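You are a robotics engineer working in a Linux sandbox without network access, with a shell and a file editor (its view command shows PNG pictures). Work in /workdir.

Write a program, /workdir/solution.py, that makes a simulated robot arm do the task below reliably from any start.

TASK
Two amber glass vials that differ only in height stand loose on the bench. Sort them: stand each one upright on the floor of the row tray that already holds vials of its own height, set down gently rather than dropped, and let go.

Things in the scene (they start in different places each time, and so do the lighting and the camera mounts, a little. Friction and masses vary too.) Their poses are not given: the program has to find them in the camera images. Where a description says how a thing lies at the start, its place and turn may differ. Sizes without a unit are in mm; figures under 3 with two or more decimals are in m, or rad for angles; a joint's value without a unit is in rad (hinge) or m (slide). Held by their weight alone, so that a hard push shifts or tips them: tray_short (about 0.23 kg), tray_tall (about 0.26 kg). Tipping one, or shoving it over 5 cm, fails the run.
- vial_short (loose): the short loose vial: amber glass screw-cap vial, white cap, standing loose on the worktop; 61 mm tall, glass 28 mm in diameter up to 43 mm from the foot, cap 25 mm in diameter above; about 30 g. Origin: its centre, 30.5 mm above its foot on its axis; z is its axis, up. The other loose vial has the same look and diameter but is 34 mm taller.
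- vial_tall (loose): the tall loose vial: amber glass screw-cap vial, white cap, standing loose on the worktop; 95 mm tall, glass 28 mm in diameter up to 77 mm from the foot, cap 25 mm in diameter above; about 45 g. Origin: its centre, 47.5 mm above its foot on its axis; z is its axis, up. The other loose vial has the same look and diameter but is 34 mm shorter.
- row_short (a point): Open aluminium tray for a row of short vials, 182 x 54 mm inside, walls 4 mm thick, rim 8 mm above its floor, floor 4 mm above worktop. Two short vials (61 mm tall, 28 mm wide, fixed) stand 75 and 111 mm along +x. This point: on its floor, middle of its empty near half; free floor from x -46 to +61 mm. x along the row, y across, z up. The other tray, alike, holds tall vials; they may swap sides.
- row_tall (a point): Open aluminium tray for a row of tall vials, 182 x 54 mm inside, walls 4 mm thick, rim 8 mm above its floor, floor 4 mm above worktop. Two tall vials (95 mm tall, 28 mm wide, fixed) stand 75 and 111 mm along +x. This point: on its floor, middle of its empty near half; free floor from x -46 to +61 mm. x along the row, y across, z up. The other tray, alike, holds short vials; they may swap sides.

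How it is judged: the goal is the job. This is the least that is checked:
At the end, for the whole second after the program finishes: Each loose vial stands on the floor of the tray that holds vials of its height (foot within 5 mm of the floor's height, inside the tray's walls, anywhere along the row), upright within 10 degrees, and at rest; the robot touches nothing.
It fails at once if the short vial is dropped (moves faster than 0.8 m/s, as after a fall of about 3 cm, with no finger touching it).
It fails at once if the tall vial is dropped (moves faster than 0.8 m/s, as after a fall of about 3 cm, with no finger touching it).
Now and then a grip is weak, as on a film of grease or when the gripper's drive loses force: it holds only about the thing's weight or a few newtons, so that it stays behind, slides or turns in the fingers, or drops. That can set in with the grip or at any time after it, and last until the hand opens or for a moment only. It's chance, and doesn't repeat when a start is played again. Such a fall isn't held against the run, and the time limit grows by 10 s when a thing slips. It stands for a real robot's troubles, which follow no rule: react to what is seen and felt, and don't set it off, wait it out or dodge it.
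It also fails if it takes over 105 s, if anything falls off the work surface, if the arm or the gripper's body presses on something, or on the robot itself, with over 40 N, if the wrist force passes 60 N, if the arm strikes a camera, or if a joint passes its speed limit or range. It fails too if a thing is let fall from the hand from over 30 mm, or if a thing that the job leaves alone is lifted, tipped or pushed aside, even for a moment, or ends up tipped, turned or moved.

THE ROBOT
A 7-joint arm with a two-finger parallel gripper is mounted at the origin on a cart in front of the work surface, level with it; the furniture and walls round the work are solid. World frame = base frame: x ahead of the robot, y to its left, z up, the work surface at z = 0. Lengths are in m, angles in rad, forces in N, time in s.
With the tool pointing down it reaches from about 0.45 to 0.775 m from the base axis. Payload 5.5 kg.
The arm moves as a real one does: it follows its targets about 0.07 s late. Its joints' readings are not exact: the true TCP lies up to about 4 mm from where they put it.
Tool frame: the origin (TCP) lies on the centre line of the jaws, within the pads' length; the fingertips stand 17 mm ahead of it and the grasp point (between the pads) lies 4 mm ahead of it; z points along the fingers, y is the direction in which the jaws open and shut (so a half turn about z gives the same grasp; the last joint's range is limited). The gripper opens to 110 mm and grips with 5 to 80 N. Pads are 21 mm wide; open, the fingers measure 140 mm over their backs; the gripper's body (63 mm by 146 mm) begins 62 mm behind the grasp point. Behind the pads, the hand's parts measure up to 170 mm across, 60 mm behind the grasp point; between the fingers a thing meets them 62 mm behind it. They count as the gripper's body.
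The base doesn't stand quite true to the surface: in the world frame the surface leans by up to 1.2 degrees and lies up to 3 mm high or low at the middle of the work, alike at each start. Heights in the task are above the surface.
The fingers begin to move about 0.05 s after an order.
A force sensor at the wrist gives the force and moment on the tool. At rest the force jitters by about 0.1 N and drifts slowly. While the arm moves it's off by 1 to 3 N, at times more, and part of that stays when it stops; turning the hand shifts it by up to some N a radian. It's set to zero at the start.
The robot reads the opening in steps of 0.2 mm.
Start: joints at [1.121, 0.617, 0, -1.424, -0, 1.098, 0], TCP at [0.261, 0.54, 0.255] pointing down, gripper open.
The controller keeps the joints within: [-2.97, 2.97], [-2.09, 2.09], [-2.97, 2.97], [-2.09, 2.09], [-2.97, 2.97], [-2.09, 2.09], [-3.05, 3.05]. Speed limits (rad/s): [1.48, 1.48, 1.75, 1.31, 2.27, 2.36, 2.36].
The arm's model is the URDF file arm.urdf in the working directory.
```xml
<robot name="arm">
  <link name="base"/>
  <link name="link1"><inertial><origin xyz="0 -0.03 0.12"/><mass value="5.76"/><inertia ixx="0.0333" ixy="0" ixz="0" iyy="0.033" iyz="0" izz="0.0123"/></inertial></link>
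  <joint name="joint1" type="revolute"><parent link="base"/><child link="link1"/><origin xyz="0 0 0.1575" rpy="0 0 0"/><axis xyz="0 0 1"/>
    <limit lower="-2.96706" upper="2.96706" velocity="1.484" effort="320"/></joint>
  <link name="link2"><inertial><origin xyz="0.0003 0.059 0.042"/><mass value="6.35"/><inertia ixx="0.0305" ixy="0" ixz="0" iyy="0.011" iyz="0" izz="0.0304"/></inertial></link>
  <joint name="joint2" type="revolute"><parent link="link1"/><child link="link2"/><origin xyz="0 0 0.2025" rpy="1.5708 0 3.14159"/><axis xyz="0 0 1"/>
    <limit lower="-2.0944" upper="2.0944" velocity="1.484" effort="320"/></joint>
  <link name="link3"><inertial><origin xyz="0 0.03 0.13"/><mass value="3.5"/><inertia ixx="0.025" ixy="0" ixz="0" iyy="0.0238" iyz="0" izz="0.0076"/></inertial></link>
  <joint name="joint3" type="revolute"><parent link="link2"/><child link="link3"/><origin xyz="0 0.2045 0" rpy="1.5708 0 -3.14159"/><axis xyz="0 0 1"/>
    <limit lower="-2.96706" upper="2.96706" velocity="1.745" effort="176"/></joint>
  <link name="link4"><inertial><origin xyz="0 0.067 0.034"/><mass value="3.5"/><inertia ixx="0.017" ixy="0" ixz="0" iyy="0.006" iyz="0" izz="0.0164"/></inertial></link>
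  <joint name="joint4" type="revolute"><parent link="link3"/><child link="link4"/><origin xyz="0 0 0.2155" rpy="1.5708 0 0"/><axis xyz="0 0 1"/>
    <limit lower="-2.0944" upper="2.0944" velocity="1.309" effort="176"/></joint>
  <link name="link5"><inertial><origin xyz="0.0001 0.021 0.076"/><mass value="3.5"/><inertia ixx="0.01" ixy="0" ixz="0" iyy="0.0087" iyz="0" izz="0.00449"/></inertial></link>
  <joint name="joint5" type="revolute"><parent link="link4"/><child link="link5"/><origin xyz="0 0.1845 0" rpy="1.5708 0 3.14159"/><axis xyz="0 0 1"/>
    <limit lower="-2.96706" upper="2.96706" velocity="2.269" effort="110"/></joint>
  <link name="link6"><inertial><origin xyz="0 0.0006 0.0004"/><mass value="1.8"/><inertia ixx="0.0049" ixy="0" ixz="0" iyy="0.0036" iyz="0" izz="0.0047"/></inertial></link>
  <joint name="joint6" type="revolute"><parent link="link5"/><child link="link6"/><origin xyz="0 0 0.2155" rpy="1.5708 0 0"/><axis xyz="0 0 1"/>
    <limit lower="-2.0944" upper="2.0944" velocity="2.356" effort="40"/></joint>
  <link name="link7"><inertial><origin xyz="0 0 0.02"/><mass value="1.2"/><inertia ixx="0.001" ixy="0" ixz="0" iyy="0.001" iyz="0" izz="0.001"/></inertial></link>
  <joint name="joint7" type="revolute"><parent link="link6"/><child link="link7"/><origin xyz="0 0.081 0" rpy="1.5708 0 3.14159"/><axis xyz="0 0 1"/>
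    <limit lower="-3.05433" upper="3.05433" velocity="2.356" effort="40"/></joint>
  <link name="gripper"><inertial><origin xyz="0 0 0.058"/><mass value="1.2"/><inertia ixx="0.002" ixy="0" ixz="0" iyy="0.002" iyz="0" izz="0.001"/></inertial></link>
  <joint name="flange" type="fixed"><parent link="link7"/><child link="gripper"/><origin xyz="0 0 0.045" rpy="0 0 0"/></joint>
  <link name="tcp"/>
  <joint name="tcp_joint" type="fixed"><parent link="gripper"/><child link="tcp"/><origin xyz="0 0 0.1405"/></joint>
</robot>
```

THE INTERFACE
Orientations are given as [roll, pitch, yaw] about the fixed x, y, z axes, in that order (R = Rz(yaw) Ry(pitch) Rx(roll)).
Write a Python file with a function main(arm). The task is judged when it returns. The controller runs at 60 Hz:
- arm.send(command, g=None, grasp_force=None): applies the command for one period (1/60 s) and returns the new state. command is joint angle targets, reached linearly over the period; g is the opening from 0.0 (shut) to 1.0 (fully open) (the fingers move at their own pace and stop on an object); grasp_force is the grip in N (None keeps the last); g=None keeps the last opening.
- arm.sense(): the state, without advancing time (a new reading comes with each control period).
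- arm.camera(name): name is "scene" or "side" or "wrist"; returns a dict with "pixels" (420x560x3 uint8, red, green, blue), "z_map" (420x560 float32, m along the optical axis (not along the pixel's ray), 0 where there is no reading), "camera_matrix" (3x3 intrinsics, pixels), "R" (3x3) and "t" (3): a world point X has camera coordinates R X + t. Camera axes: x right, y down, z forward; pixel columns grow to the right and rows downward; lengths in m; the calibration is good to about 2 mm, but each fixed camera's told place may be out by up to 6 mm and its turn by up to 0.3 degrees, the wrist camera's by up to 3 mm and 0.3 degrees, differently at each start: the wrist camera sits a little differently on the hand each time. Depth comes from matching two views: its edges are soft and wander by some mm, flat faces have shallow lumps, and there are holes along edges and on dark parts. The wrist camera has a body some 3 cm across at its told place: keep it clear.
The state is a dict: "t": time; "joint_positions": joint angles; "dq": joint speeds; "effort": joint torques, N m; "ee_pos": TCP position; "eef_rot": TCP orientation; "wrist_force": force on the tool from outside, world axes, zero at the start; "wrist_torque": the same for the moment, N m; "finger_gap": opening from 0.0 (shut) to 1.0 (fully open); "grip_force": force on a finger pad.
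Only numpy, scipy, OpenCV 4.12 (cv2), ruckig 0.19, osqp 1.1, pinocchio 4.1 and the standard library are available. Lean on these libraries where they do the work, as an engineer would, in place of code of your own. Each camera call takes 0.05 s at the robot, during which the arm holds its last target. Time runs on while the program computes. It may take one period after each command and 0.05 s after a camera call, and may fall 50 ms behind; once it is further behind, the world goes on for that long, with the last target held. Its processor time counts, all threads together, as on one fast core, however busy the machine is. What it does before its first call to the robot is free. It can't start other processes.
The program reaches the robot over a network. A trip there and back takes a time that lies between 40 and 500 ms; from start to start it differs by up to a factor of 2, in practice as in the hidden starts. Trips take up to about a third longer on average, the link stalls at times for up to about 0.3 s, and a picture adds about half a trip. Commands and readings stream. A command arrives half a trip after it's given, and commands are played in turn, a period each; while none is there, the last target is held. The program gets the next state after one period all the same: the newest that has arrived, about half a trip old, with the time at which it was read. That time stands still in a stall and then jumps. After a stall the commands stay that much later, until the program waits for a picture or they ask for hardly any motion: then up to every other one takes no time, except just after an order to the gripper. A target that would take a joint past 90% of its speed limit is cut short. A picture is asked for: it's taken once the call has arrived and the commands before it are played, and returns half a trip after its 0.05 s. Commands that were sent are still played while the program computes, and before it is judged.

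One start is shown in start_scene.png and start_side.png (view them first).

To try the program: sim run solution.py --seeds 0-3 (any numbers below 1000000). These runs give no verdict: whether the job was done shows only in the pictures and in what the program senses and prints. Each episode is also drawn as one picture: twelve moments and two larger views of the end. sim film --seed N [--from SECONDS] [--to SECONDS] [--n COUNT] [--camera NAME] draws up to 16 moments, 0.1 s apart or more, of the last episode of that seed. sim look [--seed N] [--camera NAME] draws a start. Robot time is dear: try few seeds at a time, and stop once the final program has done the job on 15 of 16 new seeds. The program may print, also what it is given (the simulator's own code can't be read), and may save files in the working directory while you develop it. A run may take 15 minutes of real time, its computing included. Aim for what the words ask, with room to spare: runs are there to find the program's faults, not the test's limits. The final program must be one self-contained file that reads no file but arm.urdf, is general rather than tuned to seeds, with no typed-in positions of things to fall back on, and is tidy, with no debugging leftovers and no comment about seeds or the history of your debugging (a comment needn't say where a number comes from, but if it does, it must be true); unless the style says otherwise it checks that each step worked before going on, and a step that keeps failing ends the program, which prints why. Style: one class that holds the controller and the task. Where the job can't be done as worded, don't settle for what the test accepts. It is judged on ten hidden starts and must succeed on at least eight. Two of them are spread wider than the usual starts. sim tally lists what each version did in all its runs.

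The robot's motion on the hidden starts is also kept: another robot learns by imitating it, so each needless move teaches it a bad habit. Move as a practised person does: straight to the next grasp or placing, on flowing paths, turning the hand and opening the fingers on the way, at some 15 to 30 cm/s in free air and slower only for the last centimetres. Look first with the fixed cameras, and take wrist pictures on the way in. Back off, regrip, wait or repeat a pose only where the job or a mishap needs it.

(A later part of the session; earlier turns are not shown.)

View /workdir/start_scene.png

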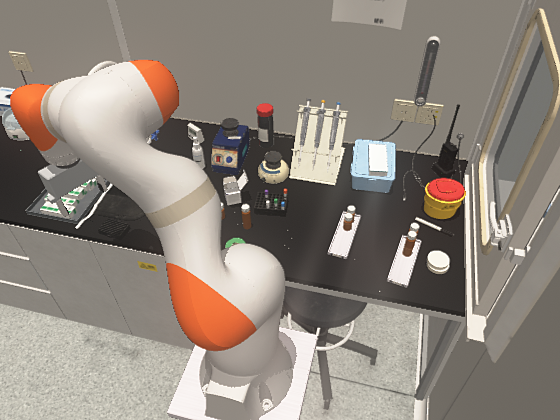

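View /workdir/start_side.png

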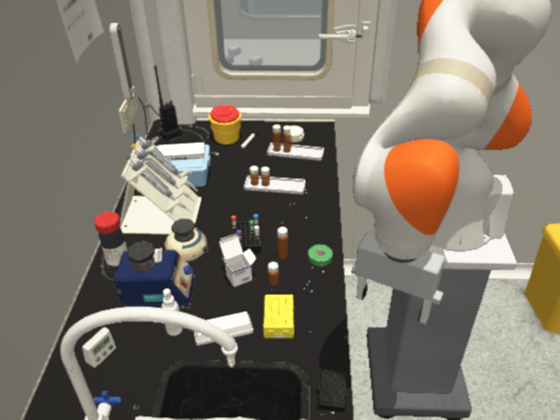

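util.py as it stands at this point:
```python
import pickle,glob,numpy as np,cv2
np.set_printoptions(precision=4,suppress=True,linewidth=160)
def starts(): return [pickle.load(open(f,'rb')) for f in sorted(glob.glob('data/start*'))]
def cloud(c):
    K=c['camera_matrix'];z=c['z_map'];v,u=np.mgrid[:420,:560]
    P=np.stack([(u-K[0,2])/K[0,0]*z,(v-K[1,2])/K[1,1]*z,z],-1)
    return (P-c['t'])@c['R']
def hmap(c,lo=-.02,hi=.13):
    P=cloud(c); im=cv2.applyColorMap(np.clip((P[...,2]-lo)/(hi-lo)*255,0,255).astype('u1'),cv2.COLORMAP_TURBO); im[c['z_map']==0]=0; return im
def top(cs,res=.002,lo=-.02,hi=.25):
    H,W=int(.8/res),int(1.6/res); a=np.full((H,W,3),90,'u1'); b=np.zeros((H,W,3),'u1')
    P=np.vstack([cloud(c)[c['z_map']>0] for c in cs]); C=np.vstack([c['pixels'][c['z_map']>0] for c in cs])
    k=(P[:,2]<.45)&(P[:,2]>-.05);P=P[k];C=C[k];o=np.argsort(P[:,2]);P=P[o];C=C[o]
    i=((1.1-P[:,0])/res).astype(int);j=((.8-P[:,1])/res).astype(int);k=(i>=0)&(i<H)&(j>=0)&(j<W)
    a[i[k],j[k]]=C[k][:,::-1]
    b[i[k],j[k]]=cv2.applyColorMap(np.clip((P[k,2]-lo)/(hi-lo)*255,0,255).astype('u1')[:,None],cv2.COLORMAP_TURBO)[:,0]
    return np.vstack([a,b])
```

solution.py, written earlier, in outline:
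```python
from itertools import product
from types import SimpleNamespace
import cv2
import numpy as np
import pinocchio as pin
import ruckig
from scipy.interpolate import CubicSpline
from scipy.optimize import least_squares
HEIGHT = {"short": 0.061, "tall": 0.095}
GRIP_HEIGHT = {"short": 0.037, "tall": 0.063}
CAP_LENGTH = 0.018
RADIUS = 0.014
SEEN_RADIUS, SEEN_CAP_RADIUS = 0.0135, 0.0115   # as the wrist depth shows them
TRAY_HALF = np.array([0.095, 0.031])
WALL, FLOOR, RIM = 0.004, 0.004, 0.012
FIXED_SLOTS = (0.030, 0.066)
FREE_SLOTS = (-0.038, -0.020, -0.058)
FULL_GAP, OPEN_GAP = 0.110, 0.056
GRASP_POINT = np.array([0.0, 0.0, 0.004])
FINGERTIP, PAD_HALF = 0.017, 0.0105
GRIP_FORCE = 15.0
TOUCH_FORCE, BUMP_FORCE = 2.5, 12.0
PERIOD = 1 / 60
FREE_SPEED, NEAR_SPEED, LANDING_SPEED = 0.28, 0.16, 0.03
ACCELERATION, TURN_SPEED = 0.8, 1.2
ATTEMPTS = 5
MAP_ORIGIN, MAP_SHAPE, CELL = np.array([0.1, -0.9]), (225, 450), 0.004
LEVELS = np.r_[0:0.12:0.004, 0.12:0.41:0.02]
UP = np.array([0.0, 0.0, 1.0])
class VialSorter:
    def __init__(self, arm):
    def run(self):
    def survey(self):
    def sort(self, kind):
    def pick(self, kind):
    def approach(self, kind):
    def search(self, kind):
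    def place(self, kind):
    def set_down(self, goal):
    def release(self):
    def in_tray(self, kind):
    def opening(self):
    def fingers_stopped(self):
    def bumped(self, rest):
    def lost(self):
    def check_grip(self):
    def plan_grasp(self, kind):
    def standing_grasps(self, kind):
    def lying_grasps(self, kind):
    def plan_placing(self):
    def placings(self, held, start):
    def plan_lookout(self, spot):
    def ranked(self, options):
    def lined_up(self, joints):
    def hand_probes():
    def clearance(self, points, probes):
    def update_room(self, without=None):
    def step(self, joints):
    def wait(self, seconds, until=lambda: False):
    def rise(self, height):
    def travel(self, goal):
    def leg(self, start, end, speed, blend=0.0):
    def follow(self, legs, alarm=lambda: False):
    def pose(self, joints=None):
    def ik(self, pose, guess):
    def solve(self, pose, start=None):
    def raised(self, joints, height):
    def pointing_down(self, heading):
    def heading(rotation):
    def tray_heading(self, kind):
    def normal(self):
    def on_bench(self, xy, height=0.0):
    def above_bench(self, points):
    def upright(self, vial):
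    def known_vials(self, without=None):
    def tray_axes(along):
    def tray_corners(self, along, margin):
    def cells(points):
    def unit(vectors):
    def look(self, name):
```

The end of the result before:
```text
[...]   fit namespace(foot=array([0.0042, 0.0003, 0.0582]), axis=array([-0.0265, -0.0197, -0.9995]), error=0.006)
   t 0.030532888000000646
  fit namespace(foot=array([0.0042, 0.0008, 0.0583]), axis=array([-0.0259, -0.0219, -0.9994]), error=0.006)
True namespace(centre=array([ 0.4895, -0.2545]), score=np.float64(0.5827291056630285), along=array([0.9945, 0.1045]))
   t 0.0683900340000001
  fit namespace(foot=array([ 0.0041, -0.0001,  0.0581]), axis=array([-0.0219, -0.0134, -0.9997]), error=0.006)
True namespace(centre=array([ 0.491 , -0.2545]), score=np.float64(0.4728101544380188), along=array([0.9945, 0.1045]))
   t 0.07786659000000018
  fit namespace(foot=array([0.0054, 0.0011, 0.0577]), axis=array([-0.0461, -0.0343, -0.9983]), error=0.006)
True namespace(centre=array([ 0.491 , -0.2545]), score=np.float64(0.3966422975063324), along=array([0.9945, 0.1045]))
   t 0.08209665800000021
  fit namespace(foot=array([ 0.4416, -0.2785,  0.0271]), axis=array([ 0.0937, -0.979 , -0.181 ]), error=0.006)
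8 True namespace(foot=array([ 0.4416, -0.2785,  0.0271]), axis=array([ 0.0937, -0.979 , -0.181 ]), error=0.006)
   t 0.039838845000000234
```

View /workdir/m.png

```bash
cd /workdir; cat > hook.py <<'E'

# ---- development recorder (not part of the solution)
import pickle, time
class Rec:
    def __init__(s, arm): s.a=arm; s.ev=[]
    def sense(s): r=s.a.sense(); s.ev.append(('sense',r)); return r
    def camera(s,n): r=s.a.camera(n); s.ev.append(('cam',r,n)); return r
    def send(s,q,g,f): r=s.a.send(q,g,f); s.ev.append(('send',r,q,g)); return r
class Dev(VialSorter):
    def set_down(s, goal):
        n=len(s.arm.ev); f0=s.state['wrist_force'][2]; t=s.state['t']
        super().set_down(goal); s.mark=(n,f0)
        print('  touch %.1f mm, cmd %.1f mm, %.1f s'%(1000*(s.state['ee_pos'][2]-s.pose(goal).translation[2]),1000*(s.pose().translation[2]-s.pose(goal).translation[2]),s.state['t']-t))
    def in_tray(s,kind):
        v,t=s.vials[kind],s.trays[kind]; n,f0=s.mark
        print('  in tray',(1000*s.tray_axes(t.along)@(v.foot[:2]-t.centre)).round(1),'z %.1f'%(1000*s.above_bench(v.foot)),'peak %.1f N'%max(e[1]['wrist_force'][2]-f0 for e in s.arm.ev[n:] if e[0]=='send'))
        return super().in_tray(kind)
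def main(arm):
    r=Rec(arm)
    try: Dev(r).run()
    finally:
        name='data/run_%d.pkl'%(time.time_ns()%10**9); pickle.dump(r.ev,open(name,'wb')); print(name)
E
cat solution.py hook.py > dev.py; sim run dev.py --seeds 0-3
```

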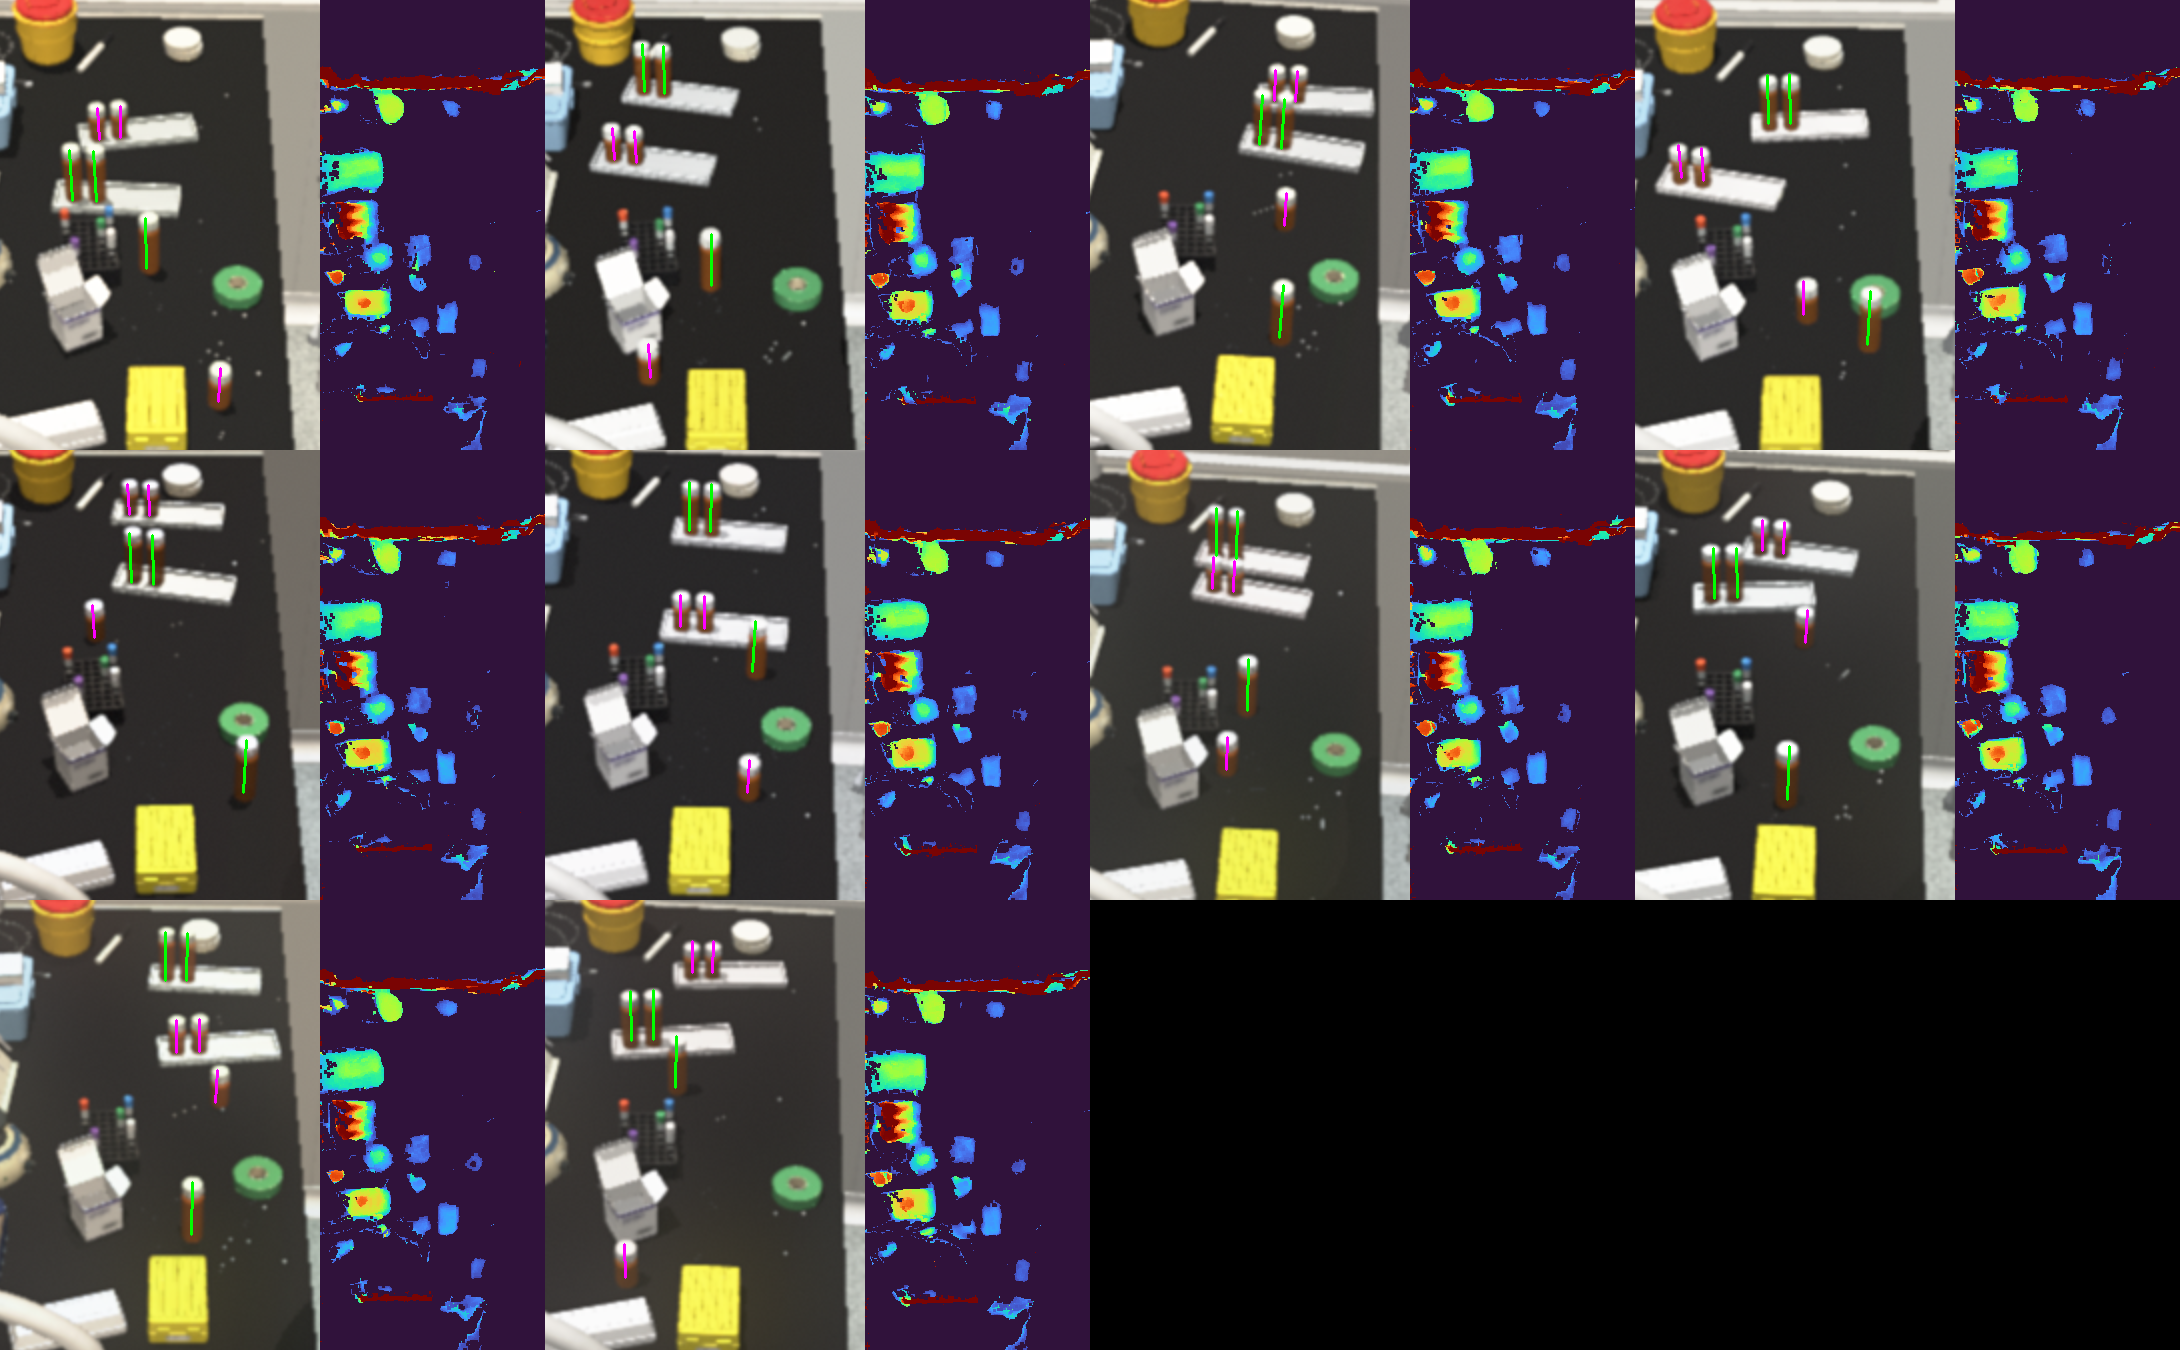

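```text
seed 0: ran (22.65 s, 0.79 s of it while the program computed)
  peaks (forces smoothed over 0.04 s; joint_speed as a share of its limit): {'wrist_N': 18.46, 'joint_speed': 0.44}
  printed:
      touch -0.3 mm, cmd -0.9 mm, 2.0 s
      in tray [-38.2   0.1] z 4.6 peak 16.3 N
    The tall vial stands in its tray at 10.6 s.
      touch -0.2 mm, cmd -0.7 mm, 1.8 s
      in tray [-38.4  -1.1] z 4.3 peak 6.1 N
    The short vial stands in its tray at 20.3 s.
    Done: both vials stand in their trays.
    data/run_297754664.pkl
seed 1: ran (22.75 s, 0.77 s of it while the program computed)
  peaks (forces smoothed over 0.04 s; joint_speed as a share of its limit): {'wrist_N': 19.15, 'joint_speed': 0.48}
  printed:
      touch -0.1 mm, cmd -0.7 mm, 1.7 s
      in tray [-38.1   1.9] z 4.2 peak 17.3 N
    The short vial stands in its tray at 10.9 s.
    The tall vial slid -4 mm and turned 1 degrees.
      touch -3.1 mm, cmd -3.1 mm, 3.2 s
      in tray [-38.2   2.1] z 4.4 peak 1.7 N
    The tall vial stands in its tray at 20.4 s.
    Done: both vials stand in their trays.
    data/run_218479190.pkl
seed 2: ran (22.88 s, 0.78 s of it while the program computed)
  peaks (forces smoothed over 0.04 s; joint_speed as a share of its limit): {'wrist_N': 15.7, 'joint_speed': 0.37}
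  printed:
      touch -0.0 mm, cmd -0.6 mm, 1.7 s
      in tray [-38.4   0. ] z 3.8 peak 13.8 N
    The short vial stands in its tray at 10.9 s.
      touch -0.1 mm, cmd -0.6 mm, 1.8 s
      in tray [-38.4  -0.1] z 3.6 peak 8.6 N
    The tall vial stands in its tray at 20.6 s.
    Done: both vials stand in their trays.
    data/run_464819304.pkl
seed 3: ran (22.97 s, 0.73 s of it while the program computed)
  peaks (forces smoothed over 0.04 s; joint_speed as a share of its limit): {'wrist_N': 21.95, 'joint_speed': 0.41}
  printed:
      touch -0.1 mm, cmd -0.6 mm, 1.9 s
      in tray [-38.   -0.1] z 3.9 peak 10.4 N
    The tall vial stands in its tray at 10.8 s.
      touch -0.1 mm, cmd -0.5 mm, 1.8 s
      in tray [-37.8  -0. ] z 4.0 peak 9.1 N
    The short vial stands in its tray at 20.5 s.
    Done: both vials stand in their trays.
    data/run_341328142.pkl
seed 0 drawn, picture: /workdir/pics/film_17_0.png
seed 1 drawn, picture: /workdir/pics/film_17_1.png
seed 2 drawn, picture: /workdir/pics/film_17_2.png
seed 3 drawn, picture: /workdir/pics/film_17_3.png
4 run
```

View /workdir/pics/film_17_1.png

```bash
cd /workdir; cat > replay.py <<'E'
from util import *
import solution as so,sys
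class Rep:
    def __init__(s,ev): s.ev=ev;s.i=0
    def nx(s,k):
        while s.ev[s.i][0]!=k: s.i+=1
        s.i+=1;return s.ev[s.i-1][1]
    def sense(s): s.last=s.nx('sense');return s.last
    def camera(s,n): return s.nx('cam')
    def send(s,*a):
        if s.i<len(s.ev) and s.ev[s.i][0]=='send': s.last=s.nx('send')
        return s.last
class V(so.VialSorter):
    def fit_vial(s,*a):
        r=super().fit_vial(*a);print('   fit',len(a[1]),len(a[2]),r,'\n      held',s.held);return r
ims=[]
for f in sys.argv[1:]:
    ev=pickle.load(open(f,'rb'));V(Rep(ev)).run()
    ims+=[e[1]['pixels'][...,::-1] for e in ev if e[0]=='cam'][2:]
while len(ims)%3: ims.append(ims[0]*0)
S=[e[1] for e in ev if e[0]!='cam'];t=np.array([s['t'] for s in S]);P=np.array([s['ee_pos'] for s in S]);t,i=np.unique(t,return_index=True);P=P[i]
g=np.full((420,1680,3),255,'u1');v=np.linalg.norm(np.gradient(P,t,axis=0),axis=1)
for y in (.1,.2,.3): cv2.line(g,(0,int(410-y*1000)),(1680,int(410-y*1000)),(200,200,200))
cv2.polylines(g,[np.int32(np.c_[t/t[-1]*800,410-v*1000])],False,(0,0,255));cv2.polylines(g,[np.int32(np.c_[1340-P[:,1]*950,410-P[:,2]*950])],False,(255,0,0))
cv2.imwrite('w.png',np.vstack([np.hstack(ims[i:i+3]) for i in range(0,len(ims),3)][-4:]+[g]))
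E
python3 replay.py data/run_297754664.pkl data/run_464819304.pkl data/run_341328142.pkl data/run_218479190.pkl | grep -B1 "held name"
```

View /workdir/w.png

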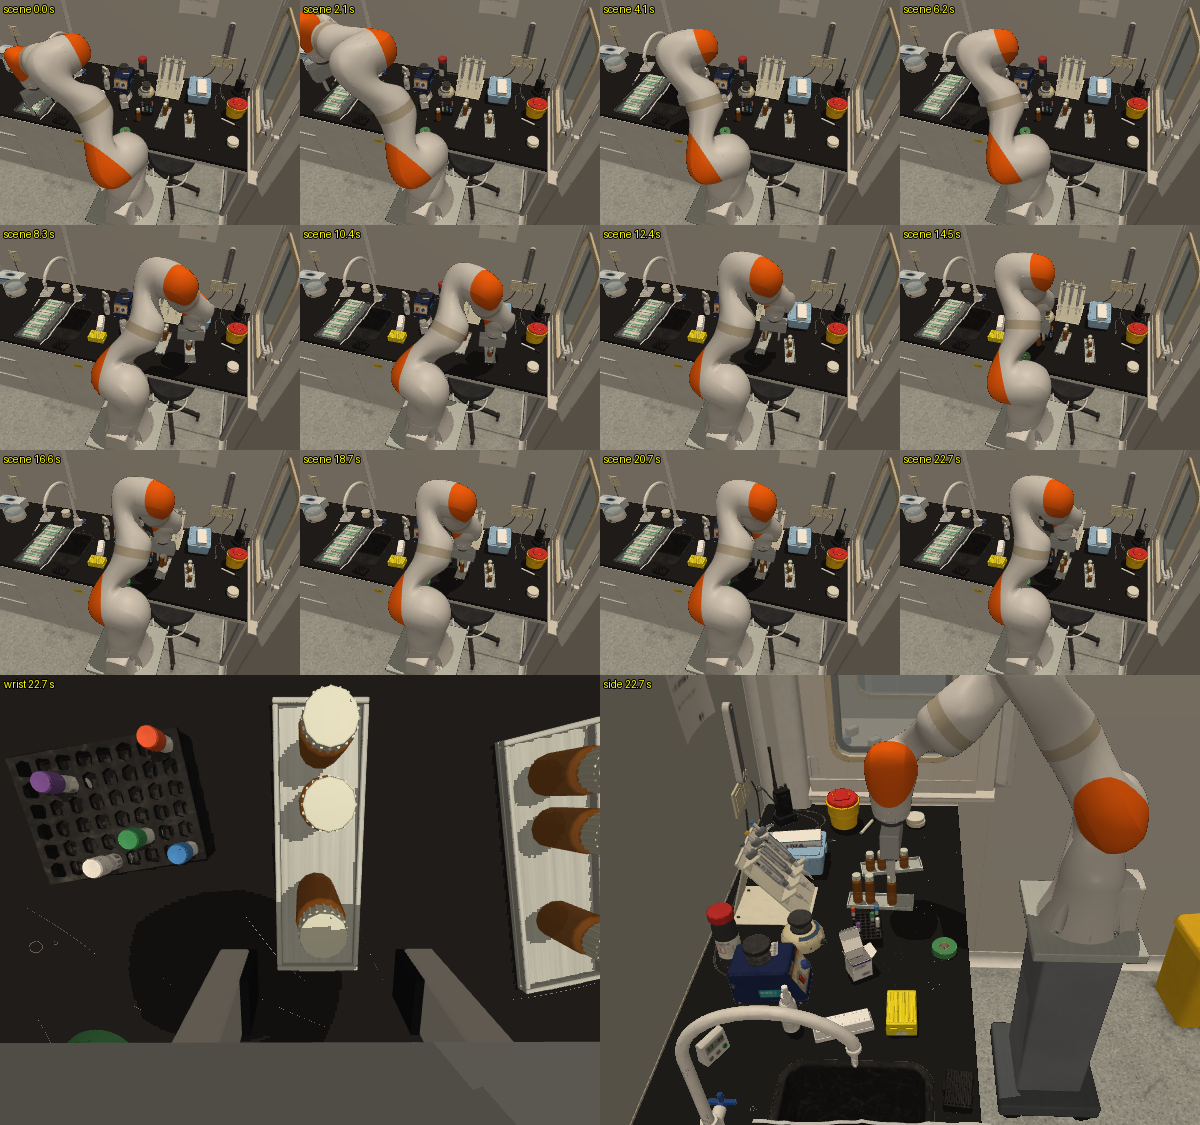

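```text
   fit 2854 4476 namespace(foot=array([0.0004, 0.0002, 0.0655]), axis=array([-0.0018, -0.0163, -0.9999]), error=0.006) 
      held namespace(kind='tall', foot=array([0.   , 0.   , 0.067]), axis=array([-0., -0., -1.]))
--
   fit 1598 4763 namespace(foot=array([ 0.0008, -0.0011,  0.0399]), axis=array([-0.0088,  0.0026, -1.    ]), error=0.006) 
      held namespace(kind='short', foot=array([0.   , 0.   , 0.041]), axis=array([-0., -0., -1.]))
--
   fit 1470 4823 namespace(foot=array([ 0.0009, -0.0005,  0.0413]), axis=array([-0.0124,  0.0091, -0.9999]), error=0.006) 
      held namespace(kind='short', foot=array([0.   , 0.   , 0.041]), axis=array([-0.,  0., -1.]))
--
   fit 2603 4474 namespace(foot=array([0.0009, 0.0003, 0.067 ]), axis=array([-0.0076, -0.0068, -0.9999]), error=0.006) 
      held namespace(kind='tall', foot=array([0.   , 0.   , 0.067]), axis=array([-0., -0., -1.]))
--
   fit 2657 4001 namespace(foot=array([0.0008, 0.0002, 0.0663]), axis=array([-0.0092, -0.0052, -0.9999]), error=0.006) 
      held namespace(kind='tall', foot=array([0.   , 0.   , 0.067]), axis=array([-0., -0., -1.]))
--
   fit 1504 4470 namespace(foot=array([0.0005, 0.0003, 0.0405]), axis=array([-0.0141, -0.0084, -0.9999]), error=0.006) 
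      held namespace(kind='short', foot=array([0.   , 0.   , 0.041]), axis=array([-0., -0., -1.]))
--
   fit 1363 4322 namespace(foot=array([0.0007, 0.0017, 0.0401]), axis=array([-0.0123,  0.0009, -0.9999]), error=0.006) 
      held namespace(kind='short', foot=array([0.   , 0.   , 0.041]), axis=array([-0., -0., -1.]))
--
   fit 2460 3995 namespace(foot=array([0.0002, 0.002 , 0.066 ]), axis=array([-0.0035, -0.0037, -1.    ]), error=0.006) 
      held namespace(kind='tall', foot=array([0.   , 0.   , 0.067]), axis=array([-0., -0., -1.]))
   fit 2586 3771 namespace(foot=array([0.0005, 0.0022, 0.0633]), axis=array([-0.0083, -0.0045, -1.    ]), error=0.006) 
      held namespace(kind='tall', foot=array([0.   , 0.   , 0.067]), axis=array([-0., -0., -1.]))
```

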